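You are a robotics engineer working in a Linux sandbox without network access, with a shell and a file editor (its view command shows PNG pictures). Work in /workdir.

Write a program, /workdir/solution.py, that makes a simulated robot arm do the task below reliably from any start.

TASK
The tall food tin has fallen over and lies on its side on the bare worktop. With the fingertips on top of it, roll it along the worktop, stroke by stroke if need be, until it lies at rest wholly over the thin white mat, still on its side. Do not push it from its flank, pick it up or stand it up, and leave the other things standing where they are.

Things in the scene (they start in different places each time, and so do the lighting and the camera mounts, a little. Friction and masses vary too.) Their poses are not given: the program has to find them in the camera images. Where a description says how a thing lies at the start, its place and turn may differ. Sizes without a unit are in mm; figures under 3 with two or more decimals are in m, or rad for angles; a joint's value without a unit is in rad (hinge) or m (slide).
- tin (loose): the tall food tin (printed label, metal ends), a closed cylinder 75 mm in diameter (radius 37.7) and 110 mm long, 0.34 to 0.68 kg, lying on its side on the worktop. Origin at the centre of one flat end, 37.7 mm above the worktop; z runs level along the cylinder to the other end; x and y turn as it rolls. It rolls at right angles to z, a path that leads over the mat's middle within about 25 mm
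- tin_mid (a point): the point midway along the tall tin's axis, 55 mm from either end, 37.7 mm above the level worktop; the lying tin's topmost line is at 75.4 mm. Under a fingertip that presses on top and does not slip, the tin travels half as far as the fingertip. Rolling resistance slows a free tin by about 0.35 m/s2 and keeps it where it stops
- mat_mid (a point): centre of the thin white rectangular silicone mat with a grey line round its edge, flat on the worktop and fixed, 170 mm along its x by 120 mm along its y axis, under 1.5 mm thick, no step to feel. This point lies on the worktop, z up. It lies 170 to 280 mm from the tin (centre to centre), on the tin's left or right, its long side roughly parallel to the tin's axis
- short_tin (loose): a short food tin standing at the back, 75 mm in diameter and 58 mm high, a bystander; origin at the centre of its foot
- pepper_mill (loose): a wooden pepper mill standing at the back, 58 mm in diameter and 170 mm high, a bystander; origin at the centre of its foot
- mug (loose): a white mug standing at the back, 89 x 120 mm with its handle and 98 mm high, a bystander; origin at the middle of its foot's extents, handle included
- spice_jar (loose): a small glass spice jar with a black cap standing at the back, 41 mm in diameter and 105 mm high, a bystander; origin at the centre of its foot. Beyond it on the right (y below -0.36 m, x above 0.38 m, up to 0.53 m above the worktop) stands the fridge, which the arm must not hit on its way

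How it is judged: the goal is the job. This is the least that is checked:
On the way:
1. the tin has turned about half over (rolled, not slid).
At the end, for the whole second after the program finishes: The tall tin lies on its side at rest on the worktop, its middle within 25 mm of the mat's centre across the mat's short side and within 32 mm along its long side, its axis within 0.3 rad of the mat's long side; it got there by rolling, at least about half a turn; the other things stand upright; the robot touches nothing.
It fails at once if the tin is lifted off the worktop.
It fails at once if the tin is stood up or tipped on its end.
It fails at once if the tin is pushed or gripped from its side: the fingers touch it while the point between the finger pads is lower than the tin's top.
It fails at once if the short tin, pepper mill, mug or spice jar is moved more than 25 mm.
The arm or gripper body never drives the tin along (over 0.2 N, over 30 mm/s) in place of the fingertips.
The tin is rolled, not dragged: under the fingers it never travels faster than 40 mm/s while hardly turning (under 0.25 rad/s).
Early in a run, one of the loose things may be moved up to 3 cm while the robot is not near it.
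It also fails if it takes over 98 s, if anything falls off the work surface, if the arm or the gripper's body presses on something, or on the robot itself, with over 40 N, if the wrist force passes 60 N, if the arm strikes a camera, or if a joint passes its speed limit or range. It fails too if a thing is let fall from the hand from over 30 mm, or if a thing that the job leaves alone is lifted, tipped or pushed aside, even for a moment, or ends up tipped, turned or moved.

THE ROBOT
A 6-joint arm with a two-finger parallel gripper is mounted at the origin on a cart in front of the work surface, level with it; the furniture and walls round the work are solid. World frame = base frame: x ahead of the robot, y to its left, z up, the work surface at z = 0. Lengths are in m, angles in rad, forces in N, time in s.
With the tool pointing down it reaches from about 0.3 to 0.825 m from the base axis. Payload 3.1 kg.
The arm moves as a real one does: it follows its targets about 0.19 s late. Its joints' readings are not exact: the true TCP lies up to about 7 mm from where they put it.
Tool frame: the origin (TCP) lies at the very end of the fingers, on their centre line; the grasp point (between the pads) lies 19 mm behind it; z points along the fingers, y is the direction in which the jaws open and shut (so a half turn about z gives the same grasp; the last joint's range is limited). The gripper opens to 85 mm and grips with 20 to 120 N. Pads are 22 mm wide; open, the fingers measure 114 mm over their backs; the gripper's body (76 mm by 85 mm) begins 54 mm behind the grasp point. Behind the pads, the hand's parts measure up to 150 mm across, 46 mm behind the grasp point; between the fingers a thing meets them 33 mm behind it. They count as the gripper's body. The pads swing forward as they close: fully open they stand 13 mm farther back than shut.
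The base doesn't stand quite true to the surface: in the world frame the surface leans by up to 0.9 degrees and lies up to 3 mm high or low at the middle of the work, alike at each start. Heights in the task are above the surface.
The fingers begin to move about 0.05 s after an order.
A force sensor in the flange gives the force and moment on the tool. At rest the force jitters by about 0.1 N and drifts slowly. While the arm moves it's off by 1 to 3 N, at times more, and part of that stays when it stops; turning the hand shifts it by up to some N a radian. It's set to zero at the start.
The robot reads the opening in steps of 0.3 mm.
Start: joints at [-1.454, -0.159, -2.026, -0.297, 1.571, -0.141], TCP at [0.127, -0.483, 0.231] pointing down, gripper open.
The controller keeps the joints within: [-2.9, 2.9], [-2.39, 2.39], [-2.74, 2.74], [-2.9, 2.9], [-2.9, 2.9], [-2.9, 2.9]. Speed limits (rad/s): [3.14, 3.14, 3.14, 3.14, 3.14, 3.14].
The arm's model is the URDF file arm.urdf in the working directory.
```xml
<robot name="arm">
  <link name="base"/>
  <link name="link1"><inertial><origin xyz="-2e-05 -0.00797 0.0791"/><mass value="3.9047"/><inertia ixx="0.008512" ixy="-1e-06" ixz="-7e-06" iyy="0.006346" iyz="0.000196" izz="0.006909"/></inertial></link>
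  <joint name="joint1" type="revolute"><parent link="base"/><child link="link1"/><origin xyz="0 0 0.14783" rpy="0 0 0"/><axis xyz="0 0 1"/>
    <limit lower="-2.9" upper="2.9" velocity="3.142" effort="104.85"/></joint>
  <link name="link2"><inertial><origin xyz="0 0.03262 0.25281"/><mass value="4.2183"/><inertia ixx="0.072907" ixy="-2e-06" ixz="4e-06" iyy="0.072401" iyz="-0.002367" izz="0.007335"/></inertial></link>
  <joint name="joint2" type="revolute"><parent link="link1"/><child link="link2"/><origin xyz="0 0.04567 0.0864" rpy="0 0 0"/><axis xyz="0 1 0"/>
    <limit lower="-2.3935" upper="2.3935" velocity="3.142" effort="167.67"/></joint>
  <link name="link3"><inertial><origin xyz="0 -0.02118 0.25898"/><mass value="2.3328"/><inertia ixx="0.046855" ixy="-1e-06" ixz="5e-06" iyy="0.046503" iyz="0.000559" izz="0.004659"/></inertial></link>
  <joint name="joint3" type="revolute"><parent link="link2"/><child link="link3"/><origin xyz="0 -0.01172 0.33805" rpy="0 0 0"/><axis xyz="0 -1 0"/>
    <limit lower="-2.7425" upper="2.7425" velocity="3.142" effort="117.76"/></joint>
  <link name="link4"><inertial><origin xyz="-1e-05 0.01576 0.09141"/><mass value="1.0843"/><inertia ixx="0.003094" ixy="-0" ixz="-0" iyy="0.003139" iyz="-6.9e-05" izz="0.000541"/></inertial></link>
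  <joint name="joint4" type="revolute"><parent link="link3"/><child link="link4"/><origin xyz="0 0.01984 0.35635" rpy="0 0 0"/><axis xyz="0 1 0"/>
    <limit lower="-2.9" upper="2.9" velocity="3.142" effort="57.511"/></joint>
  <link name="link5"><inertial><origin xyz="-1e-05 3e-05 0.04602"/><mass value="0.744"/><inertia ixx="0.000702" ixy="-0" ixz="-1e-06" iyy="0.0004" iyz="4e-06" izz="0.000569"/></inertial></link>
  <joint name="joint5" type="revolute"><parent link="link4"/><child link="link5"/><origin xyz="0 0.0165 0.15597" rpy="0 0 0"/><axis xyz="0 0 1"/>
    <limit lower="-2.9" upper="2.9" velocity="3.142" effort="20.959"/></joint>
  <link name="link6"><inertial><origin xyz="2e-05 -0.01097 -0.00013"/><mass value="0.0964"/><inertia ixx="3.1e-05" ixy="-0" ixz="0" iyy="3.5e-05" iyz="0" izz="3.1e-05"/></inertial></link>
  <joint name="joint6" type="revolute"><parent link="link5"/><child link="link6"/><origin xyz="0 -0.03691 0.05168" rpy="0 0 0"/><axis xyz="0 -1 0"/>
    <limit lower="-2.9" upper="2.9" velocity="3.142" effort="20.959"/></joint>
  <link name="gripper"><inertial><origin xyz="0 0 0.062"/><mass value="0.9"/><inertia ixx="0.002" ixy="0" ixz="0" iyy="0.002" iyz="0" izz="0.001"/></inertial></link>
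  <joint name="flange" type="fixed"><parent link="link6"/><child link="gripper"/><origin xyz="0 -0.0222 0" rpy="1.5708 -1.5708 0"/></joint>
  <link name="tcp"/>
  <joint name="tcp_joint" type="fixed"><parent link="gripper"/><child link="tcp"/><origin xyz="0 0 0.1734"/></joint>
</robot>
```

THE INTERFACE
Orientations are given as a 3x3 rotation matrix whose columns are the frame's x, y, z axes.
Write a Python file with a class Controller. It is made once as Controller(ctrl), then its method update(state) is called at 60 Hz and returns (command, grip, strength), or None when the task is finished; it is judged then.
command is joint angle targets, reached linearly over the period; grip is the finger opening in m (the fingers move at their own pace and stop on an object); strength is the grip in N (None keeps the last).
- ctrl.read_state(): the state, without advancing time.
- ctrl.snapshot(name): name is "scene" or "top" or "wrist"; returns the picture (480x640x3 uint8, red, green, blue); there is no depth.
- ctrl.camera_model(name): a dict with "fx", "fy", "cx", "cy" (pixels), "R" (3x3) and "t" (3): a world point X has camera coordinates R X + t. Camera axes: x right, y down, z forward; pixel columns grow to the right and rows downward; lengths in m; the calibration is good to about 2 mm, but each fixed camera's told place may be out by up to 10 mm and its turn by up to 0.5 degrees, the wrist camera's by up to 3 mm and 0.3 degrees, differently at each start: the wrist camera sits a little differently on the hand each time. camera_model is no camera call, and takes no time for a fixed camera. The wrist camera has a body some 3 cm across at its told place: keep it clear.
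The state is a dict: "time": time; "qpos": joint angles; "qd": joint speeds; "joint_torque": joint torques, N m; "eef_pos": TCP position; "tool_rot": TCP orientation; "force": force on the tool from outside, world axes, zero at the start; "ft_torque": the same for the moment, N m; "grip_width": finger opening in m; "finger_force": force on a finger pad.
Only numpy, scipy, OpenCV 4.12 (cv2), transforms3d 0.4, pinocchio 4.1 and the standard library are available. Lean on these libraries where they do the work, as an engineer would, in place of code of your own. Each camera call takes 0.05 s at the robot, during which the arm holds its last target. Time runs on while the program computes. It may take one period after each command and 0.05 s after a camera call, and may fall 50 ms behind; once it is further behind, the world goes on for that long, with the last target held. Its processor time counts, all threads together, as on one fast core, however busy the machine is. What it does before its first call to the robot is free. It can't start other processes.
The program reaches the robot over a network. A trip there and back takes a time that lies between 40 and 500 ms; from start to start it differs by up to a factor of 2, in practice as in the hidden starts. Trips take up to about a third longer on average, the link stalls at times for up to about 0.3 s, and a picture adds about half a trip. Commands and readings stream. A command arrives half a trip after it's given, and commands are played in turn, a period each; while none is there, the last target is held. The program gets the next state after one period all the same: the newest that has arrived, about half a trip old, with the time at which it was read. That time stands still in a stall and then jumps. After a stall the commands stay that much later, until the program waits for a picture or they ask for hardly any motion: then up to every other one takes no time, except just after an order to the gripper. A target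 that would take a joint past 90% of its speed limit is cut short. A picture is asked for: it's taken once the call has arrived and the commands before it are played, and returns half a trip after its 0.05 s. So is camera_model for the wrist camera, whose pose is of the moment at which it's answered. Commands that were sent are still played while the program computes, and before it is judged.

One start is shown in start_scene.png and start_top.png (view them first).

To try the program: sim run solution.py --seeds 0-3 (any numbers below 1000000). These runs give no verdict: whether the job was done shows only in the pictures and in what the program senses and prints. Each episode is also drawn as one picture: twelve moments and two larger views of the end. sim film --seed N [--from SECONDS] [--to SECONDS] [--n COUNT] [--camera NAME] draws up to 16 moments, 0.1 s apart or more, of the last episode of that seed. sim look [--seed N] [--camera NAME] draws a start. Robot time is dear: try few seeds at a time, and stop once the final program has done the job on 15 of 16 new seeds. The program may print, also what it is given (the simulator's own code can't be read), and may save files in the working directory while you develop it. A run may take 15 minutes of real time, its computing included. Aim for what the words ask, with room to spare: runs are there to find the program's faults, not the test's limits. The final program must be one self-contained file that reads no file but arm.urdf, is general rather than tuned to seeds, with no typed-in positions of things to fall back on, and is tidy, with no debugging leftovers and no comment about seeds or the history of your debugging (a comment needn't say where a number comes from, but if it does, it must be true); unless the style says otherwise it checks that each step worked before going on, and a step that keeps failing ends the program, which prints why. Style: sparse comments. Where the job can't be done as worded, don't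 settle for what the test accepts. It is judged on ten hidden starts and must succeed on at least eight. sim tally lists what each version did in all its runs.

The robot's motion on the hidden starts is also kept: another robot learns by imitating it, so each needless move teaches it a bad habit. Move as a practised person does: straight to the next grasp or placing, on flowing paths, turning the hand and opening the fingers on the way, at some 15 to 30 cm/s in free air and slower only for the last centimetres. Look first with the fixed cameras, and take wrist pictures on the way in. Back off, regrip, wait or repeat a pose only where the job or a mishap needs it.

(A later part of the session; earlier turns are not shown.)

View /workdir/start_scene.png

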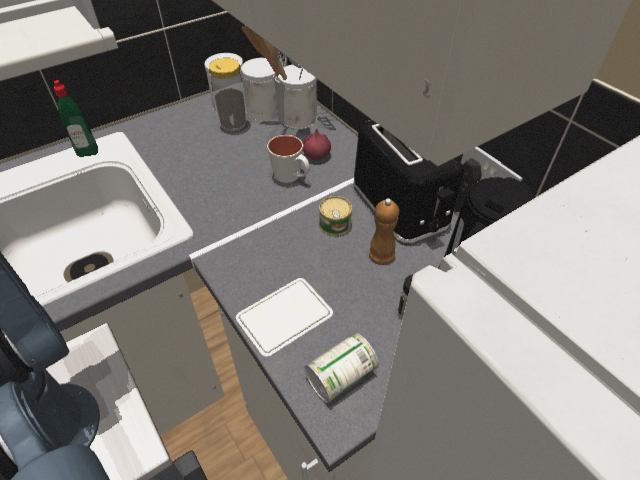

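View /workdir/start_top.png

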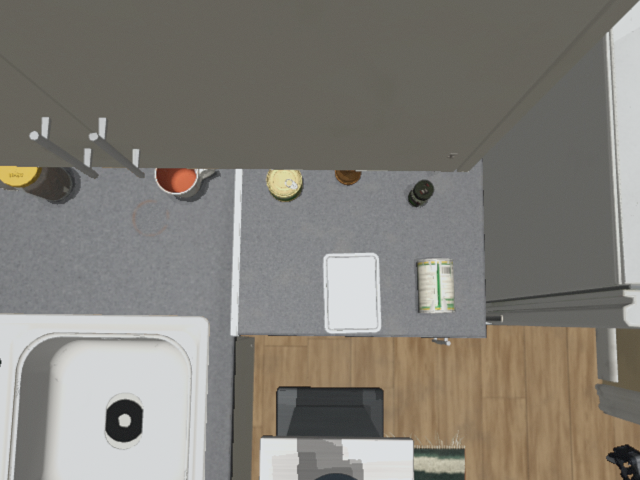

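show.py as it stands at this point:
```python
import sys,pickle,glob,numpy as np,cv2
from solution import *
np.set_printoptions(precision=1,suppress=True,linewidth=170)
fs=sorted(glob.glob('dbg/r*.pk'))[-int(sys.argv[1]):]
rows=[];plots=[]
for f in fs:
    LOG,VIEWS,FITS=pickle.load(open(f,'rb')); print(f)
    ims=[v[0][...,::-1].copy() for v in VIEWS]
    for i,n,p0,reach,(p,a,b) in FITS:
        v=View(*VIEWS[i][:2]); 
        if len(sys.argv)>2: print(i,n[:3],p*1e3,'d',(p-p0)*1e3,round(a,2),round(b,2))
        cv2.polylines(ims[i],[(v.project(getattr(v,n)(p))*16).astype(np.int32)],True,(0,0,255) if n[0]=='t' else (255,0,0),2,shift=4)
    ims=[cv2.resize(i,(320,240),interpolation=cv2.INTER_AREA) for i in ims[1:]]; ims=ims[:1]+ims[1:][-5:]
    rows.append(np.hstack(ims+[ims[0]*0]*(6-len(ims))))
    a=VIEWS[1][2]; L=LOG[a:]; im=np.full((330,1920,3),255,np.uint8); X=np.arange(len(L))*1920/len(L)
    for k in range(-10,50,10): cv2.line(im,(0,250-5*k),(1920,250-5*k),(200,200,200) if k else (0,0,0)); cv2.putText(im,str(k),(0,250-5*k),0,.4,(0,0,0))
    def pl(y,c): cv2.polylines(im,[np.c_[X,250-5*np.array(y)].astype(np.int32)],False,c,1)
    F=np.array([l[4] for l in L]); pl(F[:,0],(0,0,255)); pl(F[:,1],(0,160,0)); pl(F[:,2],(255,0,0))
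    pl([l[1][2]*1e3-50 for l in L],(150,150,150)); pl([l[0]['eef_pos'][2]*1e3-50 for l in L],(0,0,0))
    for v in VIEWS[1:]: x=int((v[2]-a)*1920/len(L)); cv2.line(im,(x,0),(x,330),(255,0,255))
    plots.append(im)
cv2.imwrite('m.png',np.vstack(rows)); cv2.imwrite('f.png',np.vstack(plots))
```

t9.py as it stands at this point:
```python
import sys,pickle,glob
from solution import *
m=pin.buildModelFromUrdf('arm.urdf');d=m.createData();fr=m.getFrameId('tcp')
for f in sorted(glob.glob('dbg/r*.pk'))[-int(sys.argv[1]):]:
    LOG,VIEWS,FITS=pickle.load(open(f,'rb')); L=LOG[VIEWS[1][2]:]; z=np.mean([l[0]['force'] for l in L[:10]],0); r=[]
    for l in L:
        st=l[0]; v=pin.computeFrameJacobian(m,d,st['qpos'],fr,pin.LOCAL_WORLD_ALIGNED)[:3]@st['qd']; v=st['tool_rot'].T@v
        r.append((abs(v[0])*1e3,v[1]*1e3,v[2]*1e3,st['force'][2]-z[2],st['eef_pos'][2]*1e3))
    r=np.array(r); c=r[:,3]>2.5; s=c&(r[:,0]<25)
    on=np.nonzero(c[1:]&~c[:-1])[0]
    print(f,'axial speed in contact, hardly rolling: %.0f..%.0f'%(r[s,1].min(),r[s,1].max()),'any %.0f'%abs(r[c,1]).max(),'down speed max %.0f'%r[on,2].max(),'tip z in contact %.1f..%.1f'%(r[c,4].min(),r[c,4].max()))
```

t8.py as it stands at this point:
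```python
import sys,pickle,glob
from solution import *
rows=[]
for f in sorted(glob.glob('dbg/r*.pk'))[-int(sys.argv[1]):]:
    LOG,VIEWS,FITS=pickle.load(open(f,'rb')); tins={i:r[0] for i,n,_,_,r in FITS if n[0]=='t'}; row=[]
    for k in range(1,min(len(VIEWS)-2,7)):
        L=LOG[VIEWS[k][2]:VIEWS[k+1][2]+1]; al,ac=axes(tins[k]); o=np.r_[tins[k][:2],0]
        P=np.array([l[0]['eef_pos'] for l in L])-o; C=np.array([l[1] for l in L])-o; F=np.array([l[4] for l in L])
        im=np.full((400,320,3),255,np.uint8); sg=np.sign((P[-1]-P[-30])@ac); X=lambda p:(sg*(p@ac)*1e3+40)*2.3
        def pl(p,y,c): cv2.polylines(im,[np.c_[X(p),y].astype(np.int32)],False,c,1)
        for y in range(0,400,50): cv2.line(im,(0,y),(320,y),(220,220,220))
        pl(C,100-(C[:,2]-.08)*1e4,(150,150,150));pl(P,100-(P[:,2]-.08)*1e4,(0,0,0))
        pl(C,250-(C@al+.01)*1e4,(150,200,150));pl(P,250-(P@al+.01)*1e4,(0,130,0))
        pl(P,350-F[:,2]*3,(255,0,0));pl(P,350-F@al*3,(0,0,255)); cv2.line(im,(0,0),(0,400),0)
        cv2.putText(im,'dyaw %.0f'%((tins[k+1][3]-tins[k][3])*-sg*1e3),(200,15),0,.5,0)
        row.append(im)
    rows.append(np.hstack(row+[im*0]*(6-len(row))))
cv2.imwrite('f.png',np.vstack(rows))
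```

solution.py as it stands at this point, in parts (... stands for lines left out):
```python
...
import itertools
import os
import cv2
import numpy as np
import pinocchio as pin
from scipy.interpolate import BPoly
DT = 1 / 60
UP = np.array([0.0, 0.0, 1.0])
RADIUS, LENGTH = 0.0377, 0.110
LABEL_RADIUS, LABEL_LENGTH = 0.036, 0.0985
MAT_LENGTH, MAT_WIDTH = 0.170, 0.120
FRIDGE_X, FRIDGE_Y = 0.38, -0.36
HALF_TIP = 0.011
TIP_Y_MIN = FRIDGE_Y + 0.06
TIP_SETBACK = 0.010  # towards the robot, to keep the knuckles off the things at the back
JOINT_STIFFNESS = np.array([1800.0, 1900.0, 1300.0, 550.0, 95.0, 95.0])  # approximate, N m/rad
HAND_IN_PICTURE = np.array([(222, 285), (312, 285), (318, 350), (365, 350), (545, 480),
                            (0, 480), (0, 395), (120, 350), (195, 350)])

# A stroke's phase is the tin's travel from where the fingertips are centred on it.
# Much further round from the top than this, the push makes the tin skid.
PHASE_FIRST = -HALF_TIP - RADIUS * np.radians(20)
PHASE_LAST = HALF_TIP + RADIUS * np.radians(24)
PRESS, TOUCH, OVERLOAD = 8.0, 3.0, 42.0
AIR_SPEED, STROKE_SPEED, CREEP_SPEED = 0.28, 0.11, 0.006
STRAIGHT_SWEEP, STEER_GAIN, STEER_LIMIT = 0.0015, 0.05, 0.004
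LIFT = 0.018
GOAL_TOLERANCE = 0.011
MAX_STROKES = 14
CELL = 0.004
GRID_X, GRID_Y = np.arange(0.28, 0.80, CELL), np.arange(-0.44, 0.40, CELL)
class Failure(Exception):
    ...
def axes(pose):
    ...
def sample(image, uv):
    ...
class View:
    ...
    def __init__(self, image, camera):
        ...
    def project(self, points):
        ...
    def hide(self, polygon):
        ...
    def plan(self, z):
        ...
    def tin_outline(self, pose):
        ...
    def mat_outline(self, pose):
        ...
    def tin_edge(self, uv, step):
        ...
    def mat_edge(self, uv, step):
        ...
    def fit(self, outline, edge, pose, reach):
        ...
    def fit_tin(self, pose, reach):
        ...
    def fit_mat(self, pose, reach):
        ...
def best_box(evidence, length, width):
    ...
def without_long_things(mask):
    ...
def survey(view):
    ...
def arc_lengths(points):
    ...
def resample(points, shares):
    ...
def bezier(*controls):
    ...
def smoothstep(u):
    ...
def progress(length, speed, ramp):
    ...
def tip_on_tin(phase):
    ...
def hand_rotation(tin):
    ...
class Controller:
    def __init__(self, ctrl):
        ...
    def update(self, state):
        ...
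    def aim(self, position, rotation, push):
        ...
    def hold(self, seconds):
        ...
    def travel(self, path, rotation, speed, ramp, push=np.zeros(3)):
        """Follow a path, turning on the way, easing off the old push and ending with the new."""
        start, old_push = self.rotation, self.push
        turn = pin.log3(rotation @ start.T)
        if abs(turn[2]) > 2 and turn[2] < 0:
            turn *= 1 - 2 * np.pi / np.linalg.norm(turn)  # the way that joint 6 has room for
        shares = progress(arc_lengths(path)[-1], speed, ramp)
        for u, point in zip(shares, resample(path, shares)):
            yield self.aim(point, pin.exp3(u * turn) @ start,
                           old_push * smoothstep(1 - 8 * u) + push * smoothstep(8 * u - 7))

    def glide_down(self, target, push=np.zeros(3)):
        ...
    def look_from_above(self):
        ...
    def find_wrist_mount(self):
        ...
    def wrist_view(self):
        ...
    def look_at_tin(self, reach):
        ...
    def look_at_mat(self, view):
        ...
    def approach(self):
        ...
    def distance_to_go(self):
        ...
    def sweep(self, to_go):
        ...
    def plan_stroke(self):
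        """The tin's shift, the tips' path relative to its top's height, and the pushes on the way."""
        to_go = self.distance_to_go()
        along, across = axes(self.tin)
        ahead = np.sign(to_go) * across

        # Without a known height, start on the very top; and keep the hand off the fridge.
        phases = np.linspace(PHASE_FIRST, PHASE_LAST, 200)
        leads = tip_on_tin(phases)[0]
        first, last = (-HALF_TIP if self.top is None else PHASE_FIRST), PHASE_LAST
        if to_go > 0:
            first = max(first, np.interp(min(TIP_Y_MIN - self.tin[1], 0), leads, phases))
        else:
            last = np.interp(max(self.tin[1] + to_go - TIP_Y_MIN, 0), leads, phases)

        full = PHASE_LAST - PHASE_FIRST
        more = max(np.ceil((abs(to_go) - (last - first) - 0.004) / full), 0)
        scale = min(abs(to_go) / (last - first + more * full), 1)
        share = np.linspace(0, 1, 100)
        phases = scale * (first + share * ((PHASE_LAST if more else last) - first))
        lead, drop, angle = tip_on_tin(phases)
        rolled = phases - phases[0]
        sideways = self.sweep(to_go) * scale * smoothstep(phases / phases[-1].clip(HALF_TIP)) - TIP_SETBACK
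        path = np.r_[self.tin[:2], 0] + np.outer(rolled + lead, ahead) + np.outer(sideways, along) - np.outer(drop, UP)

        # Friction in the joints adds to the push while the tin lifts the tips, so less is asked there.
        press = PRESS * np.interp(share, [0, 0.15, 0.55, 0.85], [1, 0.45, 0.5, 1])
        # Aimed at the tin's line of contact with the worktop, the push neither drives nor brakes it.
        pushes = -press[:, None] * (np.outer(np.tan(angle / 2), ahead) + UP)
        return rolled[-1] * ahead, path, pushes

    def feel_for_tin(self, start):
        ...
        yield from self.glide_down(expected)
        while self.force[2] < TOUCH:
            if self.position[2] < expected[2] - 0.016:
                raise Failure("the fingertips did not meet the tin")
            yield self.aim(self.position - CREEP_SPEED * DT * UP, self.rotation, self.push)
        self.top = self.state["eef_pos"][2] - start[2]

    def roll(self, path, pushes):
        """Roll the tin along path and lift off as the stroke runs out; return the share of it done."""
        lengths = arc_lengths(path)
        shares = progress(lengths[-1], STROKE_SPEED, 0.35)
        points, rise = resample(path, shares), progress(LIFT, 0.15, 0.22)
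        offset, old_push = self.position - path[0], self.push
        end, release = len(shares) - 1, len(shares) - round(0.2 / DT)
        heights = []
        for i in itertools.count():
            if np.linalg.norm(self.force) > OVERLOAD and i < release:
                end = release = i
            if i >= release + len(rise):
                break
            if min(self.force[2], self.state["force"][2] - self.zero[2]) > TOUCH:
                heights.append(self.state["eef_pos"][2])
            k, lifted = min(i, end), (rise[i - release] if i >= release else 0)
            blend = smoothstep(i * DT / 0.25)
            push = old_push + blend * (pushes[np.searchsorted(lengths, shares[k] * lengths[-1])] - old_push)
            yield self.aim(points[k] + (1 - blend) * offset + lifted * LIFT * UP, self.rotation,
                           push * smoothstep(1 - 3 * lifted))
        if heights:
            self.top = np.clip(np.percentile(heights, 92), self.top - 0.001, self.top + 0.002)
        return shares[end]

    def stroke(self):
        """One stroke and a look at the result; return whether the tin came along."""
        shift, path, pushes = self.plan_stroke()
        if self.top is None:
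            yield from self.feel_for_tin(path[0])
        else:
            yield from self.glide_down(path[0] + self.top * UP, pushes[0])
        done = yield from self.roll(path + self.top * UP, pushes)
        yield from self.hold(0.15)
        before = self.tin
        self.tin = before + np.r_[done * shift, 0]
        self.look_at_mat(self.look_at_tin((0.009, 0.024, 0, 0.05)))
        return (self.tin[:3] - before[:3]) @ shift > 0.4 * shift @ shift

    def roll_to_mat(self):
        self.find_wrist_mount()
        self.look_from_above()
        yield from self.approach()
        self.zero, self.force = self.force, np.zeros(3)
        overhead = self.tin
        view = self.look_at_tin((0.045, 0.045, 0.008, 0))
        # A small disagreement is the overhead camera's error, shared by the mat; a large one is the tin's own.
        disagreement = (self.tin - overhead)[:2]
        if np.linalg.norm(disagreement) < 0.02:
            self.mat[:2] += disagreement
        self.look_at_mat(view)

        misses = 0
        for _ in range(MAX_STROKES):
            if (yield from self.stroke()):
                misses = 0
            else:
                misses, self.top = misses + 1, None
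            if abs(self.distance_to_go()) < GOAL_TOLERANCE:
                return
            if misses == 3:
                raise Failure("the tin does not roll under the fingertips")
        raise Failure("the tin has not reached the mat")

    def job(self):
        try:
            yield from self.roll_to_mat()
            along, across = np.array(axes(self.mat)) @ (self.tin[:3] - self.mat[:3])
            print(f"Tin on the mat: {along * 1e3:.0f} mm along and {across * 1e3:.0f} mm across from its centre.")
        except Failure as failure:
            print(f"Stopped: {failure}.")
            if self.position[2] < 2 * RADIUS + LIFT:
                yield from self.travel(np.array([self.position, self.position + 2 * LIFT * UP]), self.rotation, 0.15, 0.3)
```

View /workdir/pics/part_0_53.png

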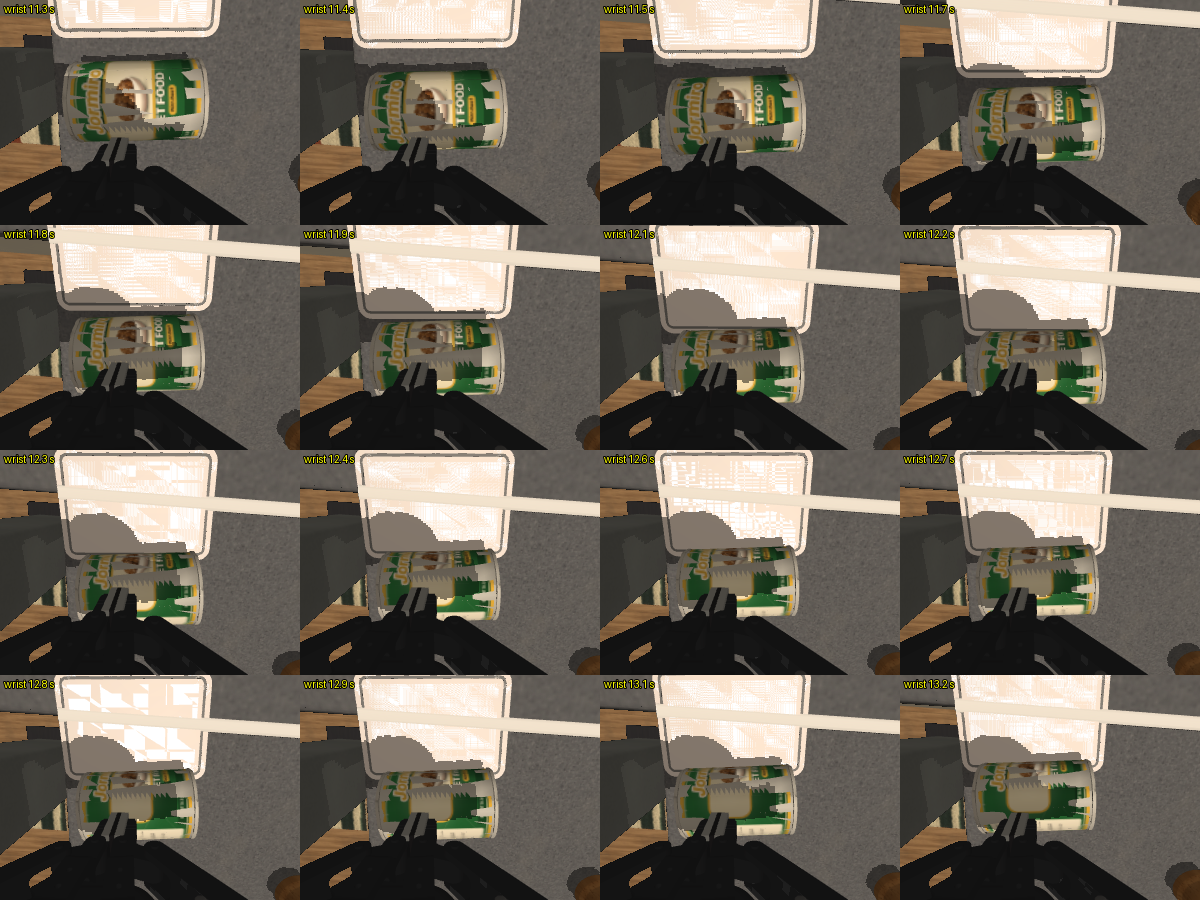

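```bash
cd /workdir; sim film --seed 53 --from 9.0 --to 11.25 --n 16 --camera wrist
```

```text
picture: /workdir/pics/part_1_53.png
```

View /workdir/pics/part_1_53.png

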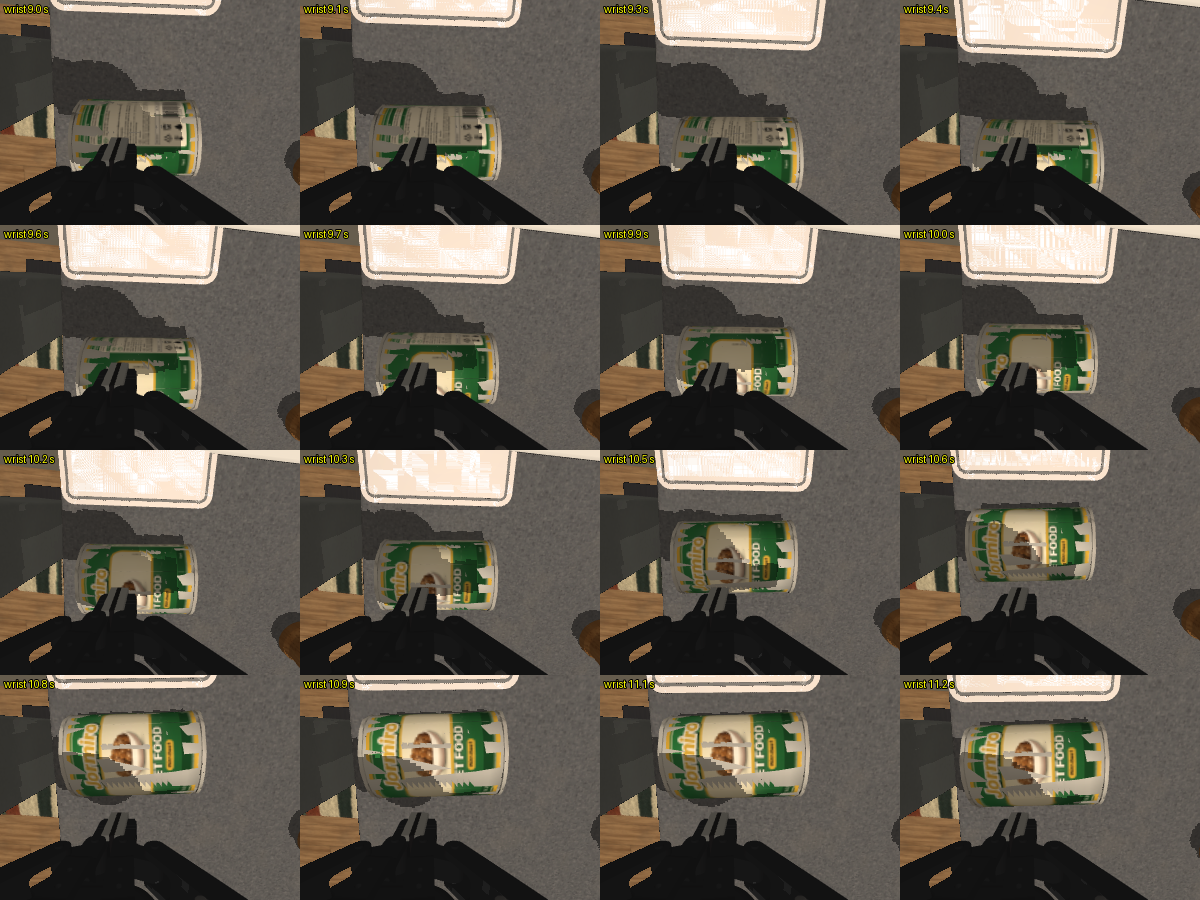

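```bash
cd /workdir; python - <<'E'
s=open('solution.py').read()
def rep(a,b):
    global s
    assert s.count(a)==1,a
    s=s.replace(a,b)
rep("np.radians(24)","np.radians(21)")
rep('''        # Friction in the joints adds to the push while the tin lifts the tips, so less is asked there.
        press = PRESS * np.interp(share, [0, 0.15, 0.55, 0.85], [1, 0.45, 0.5, 1])''','''        # Friction in the joints adds to the push while the tips rise and takes from it as they sink.
        press = PRESS * np.interp(share, [0, 0.15, 0.5, 0.8], [1, 0.5, 0.6, 1.6])''')
i=s.index("    def roll(self"); j=s.index("    def stroke(self")
s=s[:i]+'''    def roll(self, path, pushes):
        """Roll the tin along path and bring it to rest there; return the share of the path done."""
        lengths = arc_lengths(path)
        shares = np.r_[progress(lengths[-1], STROKE_SPEED, 0.4), np.ones(round(0.15 / DT))]
        offset, old_push = self.position - path[0], self.push
        heights = []
        for i, (share, point) in enumerate(zip(shares, resample(path, shares))):
            if np.linalg.norm(self.force) > OVERLOAD:
                break
            if min(self.force[2], self.state["force"][2] - self.zero[2]) > TOUCH:
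                heights.append(self.state["eef_pos"][2])
            blend = smoothstep(i * DT / 0.25)
            push = pushes[np.searchsorted(lengths, share * lengths[-1])]
            yield self.aim(point + (1 - blend) * offset, self.rotation, old_push + blend * (push - old_push))
        if heights:
            self.top = np.clip(np.percentile(heights, 92), self.top - 0.001, self.top + 0.002)
        return share

    def lift(self):
        yield from self.travel(np.array([self.position, self.position + LIFT * UP]), self.rotation, 0.15, 0.25)

'''+s[j:]
rep('''        yield from self.hold(0.15)
        before''','''        yield from self.lift()
        yield from self.hold(0.15)
        before''')
rep("old_push * smoothstep(1 - 8 * u)","old_push * smoothstep(1 - 3 * u)")
rep('''    def roll_to_mat(self):''','''    def await_rest(self):
        """Watch the tin until it no longer moves."""
        for _ in range(8):
            before = self.tin
            yield from self.hold(0.3)
            self.look_at_tin((0.003, 0.024, 0, 0))
            if abs((self.tin - before)[:3] @ axes(before)[1]) < 0.002:
                return
        raise Failure("the tin does not come to rest")

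    def roll_to_mat(self):''')
rep('''            if abs(self.distance_to_go()) < GOAL_TOLERANCE:
                return
''','''            if abs(self.distance_to_go()) < GOAL_TOLERANCE:
                yield from self.await_rest()
                if abs(self.distance_to_go()) < GOAL_TOLERANCE + 0.003:
                    return
''')
rep('''            if self.position[2] < 2 * RADIUS + LIFT:
                yield from self.travel(np.array([self.position, self.position + 2 * LIFT * UP]), self.rotation, 0.15, 0.3)
''','''            if self.position[2] < 2 * RADIUS + LIFT:
                yield from self.lift()
''')
open('solution.py','w').write(s)
E
cat solution.py devtail.py > dev.py; sim run dev.py --seeds 53,65,37,76; python show.py 4 v | grep -v ' mat '; python t9.py 4; cp f.png f2.png; python t8.py 4
```

View /workdir/m.png

View /workdir/f.png

```text
seed 53: ran (24.76 s, 0.78 s of it while the program computed)
  peaks (forces smoothed over 0.04 s; joint_speed as a share of its limit): {'wrist_N': 27.41, 'joint_speed': 0.28}
  printed:
    steer -0.031 -0.019 0.9
    steer -0.031 -0.019 0.9
    steer -0.024 -0.075 4.0
    steer -0.015 -0.1 5.5
    steer -0.002 -0.088 5.5
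    steer 0.009 -0.075 5.5
    Tin on the mat: -3 mm along and 2 mm across from its centre.
    /workdir/dbg/r17992200019.pk
seed 65: ran (25.95 s, 0.93 s of it while the program computed)
  peaks (forces smoothed over 0.04 s; joint_speed as a share of its limit): {'wrist_N': 25.24, 'joint_speed': 0.25}
  printed:
    steer 0.021 0.019 1.6
    steer 0.07 0.013 4.4
    steer 0.026 -0.025 4.1
    steer 0.024 -0.044 4.9
    steer 0.037 -0.019 4.3
    steer 0.037 0.044 1.2
    Tin on the mat: -4 mm along and 3 mm across from its centre.
    /workdir/dbg/r17992200204.pk
seed 37: ran (22.35 s, 0.92 s of it while the program computed)
  peaks (forces smoothed over 0.04 s; joint_speed as a share of its limit): {'wrist_N': 24.24, 'joint_speed': 0.43}
  printed:
    steer -0.015 0.012 0.1
    steer -0.052 0.031 -2.5
    steer -0.045 0.0 -0.7
    steer -0.048 0.006 -1.2
    steer -0.053 -0.006 -0.8
    Tin on the mat: 8 mm along and 3 mm across from its centre.
    /workdir/dbg/r17992200003.pk
seed 76: ran (31.78 s, 0.89 s of it while the program computed)
  peaks (forces smoothed over 0.04 s; joint_speed as a share of its limit): {'wrist_N': 24.52, 'joint_speed': 0.26}
  printed:
    steer 0.025 0.031 1.2
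    steer 0.037 -0.006 3.7
    steer 0.044 -0.019 4.6
    steer 0.041 -0.031 5.1
    steer 0.032 -0.038 5.0
    steer 0.032 -0.031 4.7
    steer 0.042 -0.031 5.2
    Tin on the mat: -7 mm along and 3 mm across from its centre.
    /workdir/dbg/r17992200309.pk
seed 37 drawn, picture: /workdir/pics/film_17_37.png
seed 53 drawn, picture: /workdir/pics/film_17_53.png
seed 65 drawn, picture: /workdir/pics/film_17_65.png
seed 76 drawn, picture: /workdir/pics/film_17_76.png
4 run
dbg/r17992200003.pk
0 tin [ 475.2 -258.1   43.2    6.3] d [ -0.8   1.9   5.5 -31.2] 0.61 1.0
1 tin [ 470.7 -261.9   44.7   25. ] d [-4.5 -3.8  1.5 18.8] 0.68 0.84
2 tin [ 471.1 -233.1   50.2    6.3] d [  1.2  -4.9   5.5 -18.8] 0.59 0.58
3 tin [ 471.2 -177.7   44.2   31.3] d [ 0.3  8.3 -6.  25. ] 0.64 0.71
4 tin [ 471.2 -130.5   44.7   31.3] d [1.4 2.6 0.5 0. ] 0.74 0.67
5 tin [470.5 -84.5  44.2  43.8] d [ 0.7  1.9 -0.5 12.5] 0.76 0.66
6 tin [468.9 -39.3  45.2  68.8] d [ 0.2  3.4  1.  25. ] 0.8 0.68
7 tin [468.9 -38.9  43.7  62.5] d [-0.   0.4 -1.5 -6.3] 0.8 0.71
dbg/r17992200019.pk
0 tin [468.2 -39.9  44.7  81.2] d [-3.8  0.1  7.   6.2] 0.64 1.0
1 tin [471.2 -29.9  44.2  93.8] d [ 2.9 10.  -0.5 12.5] 0.64 0.84
2 tin [467.8   2.4  44.7  93.8] d [-0.5  1.5  0.5  0. ] 0.62 0.66
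3 tin [463.2  46.8  44.7 143.8] d [-0.6  2.6  0.  50. ] 0.61 0.67
4 tin [458.4  90.3  43.7 168.8] d [ 1.2  2.1 -1.  25. ] 0.74 0.65
5 tin [453.1 135.1  42.2 156.2] d [  1.6   4.1  -1.5 -12.5] 0.7 0.66
6 tin [448.1 176.1  42.7 143.8] d [  1.2   1.7   0.5 -12.5] 0.77 0.65
7 tin [444.5 217.1  43.7 162.5] d [ 1.9  2.9  1.  18.7] 0.63 0.65
8 tin [444.2 216.7  42.2 156.2] d [-0.3 -0.4 -1.5 -6.3] 0.61 0.69
dbg/r17992200204.pk
0 tin [539.4 -30.5  44.7 -75. ] d [ -0.6   1.5   7.  -31.3] 0.64 1.0
1 tin [537.2 -29.9  46.7 -62.5] d [-2.2  0.5  2.  12.5] 0.73 0.85
2 tin [536.5  -2.7  51.7 -50. ] d [-2.9 -8.6  5.  12.5] 0.6 0.56
3 tin [543.1  46.3  46.7 -18.8] d [ 4.6  8.1 -5.  31.2] 0.64 0.69
4 tin [545.4  86.8  46.7  -0. ] d [ 1.5  1.5  0.  18.8] 0.73 0.64
5 tin [545.7 127.7  45.2 -18.8] d [  0.4   2.2  -1.5 -18.8] 0.68 0.64
6 tin [546.4 163.2  45.7 -87.5] d [ -0.   -2.2   0.5 -68.8] 0.63 0.62
7 tin [550.6 207.3  45.2 -18.8] d [ 0.6  3.4 -0.5 68.8] 0.79 0.68
8 tin [550.3 207.3  44.7 -18.8] d [-0.4  0.  -0.5  0. ] 0.79 0.69
dbg/r17992200309.pk
0 tin [497.3  -3.4  43.2  62.5] d [-2.7  0.6  5.5 18.7] 0.64 1.0
1 tin [496.1 -14.   45.7  75. ] d [ -1.2 -10.6   2.5  12.5] 0.72 0.8
2 tin [496.2 -45.2  48.7  37.5] d [ -2.2  -0.2   3.  -37.5] 0.81 0.88
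3 tin [499.2 -85.8  49.7  25. ] d [  1.4   1.9   1.  -12.5] 0.62 0.89
4 tin [ 501.3 -123.1   48.2   12.5] d [  1.    6.8  -1.5 -12.5] 0.74 0.89
5 tin [ 503.7 -164.3   48.2   -0. ] d [  1.8   6.4   0.  -12.5] 0.63 0.89
6 tin [ 503.8 -183.5   50.2   12.5] d [ 0.1  7.9  2.  12.5] 0.63 0.88
7 tin [ 504.3 -214.8   49.7   -0. ] d [  0.1   4.5  -0.5 -12.5] 0.6 0.89
8 tin [ 503.6 -205.    47.7   -0. ] d [-0.8  9.8 -2.   0. ] 0.76 1.0
9 tin [ 503.6 -202.8   47.7    6.2] d [0.  2.3 0.  6.2] 0.78 1.0
10 tin [ 503.6 -202.8   47.7    6.2] d [0. 0. 0. 0.] 0.78 1.0
11 tin [ 503.5 -216.6   50.7    6.2] d [-0.2  2.6  3.   0. ] 0.59 0.86
12 tin [ 503.1 -215.9   47.7   -6.3] d [ -0.4   0.7  -3.  -12.5] 0.58 0.87
dbg/r17992200003.pk axial speed in contact, hardly rolling: -22..10 any 22 down speed max 28 tip z in contact 78.2..83.3
dbg/r17992200019.pk axial speed in contact, hardly rolling: -15..9 any 18 down speed max 3 tip z in contact 76.7..81.5
dbg/r17992200204.pk axial speed in contact, hardly rolling: -13..7 any 26 down speed max 14 tip z in contact 75.1..81.2
dbg/r17992200309.pk axial speed in contact, hardly rolling: -20..13 any 43 down speed max 18 tip z in contact 77.0..82.9
```

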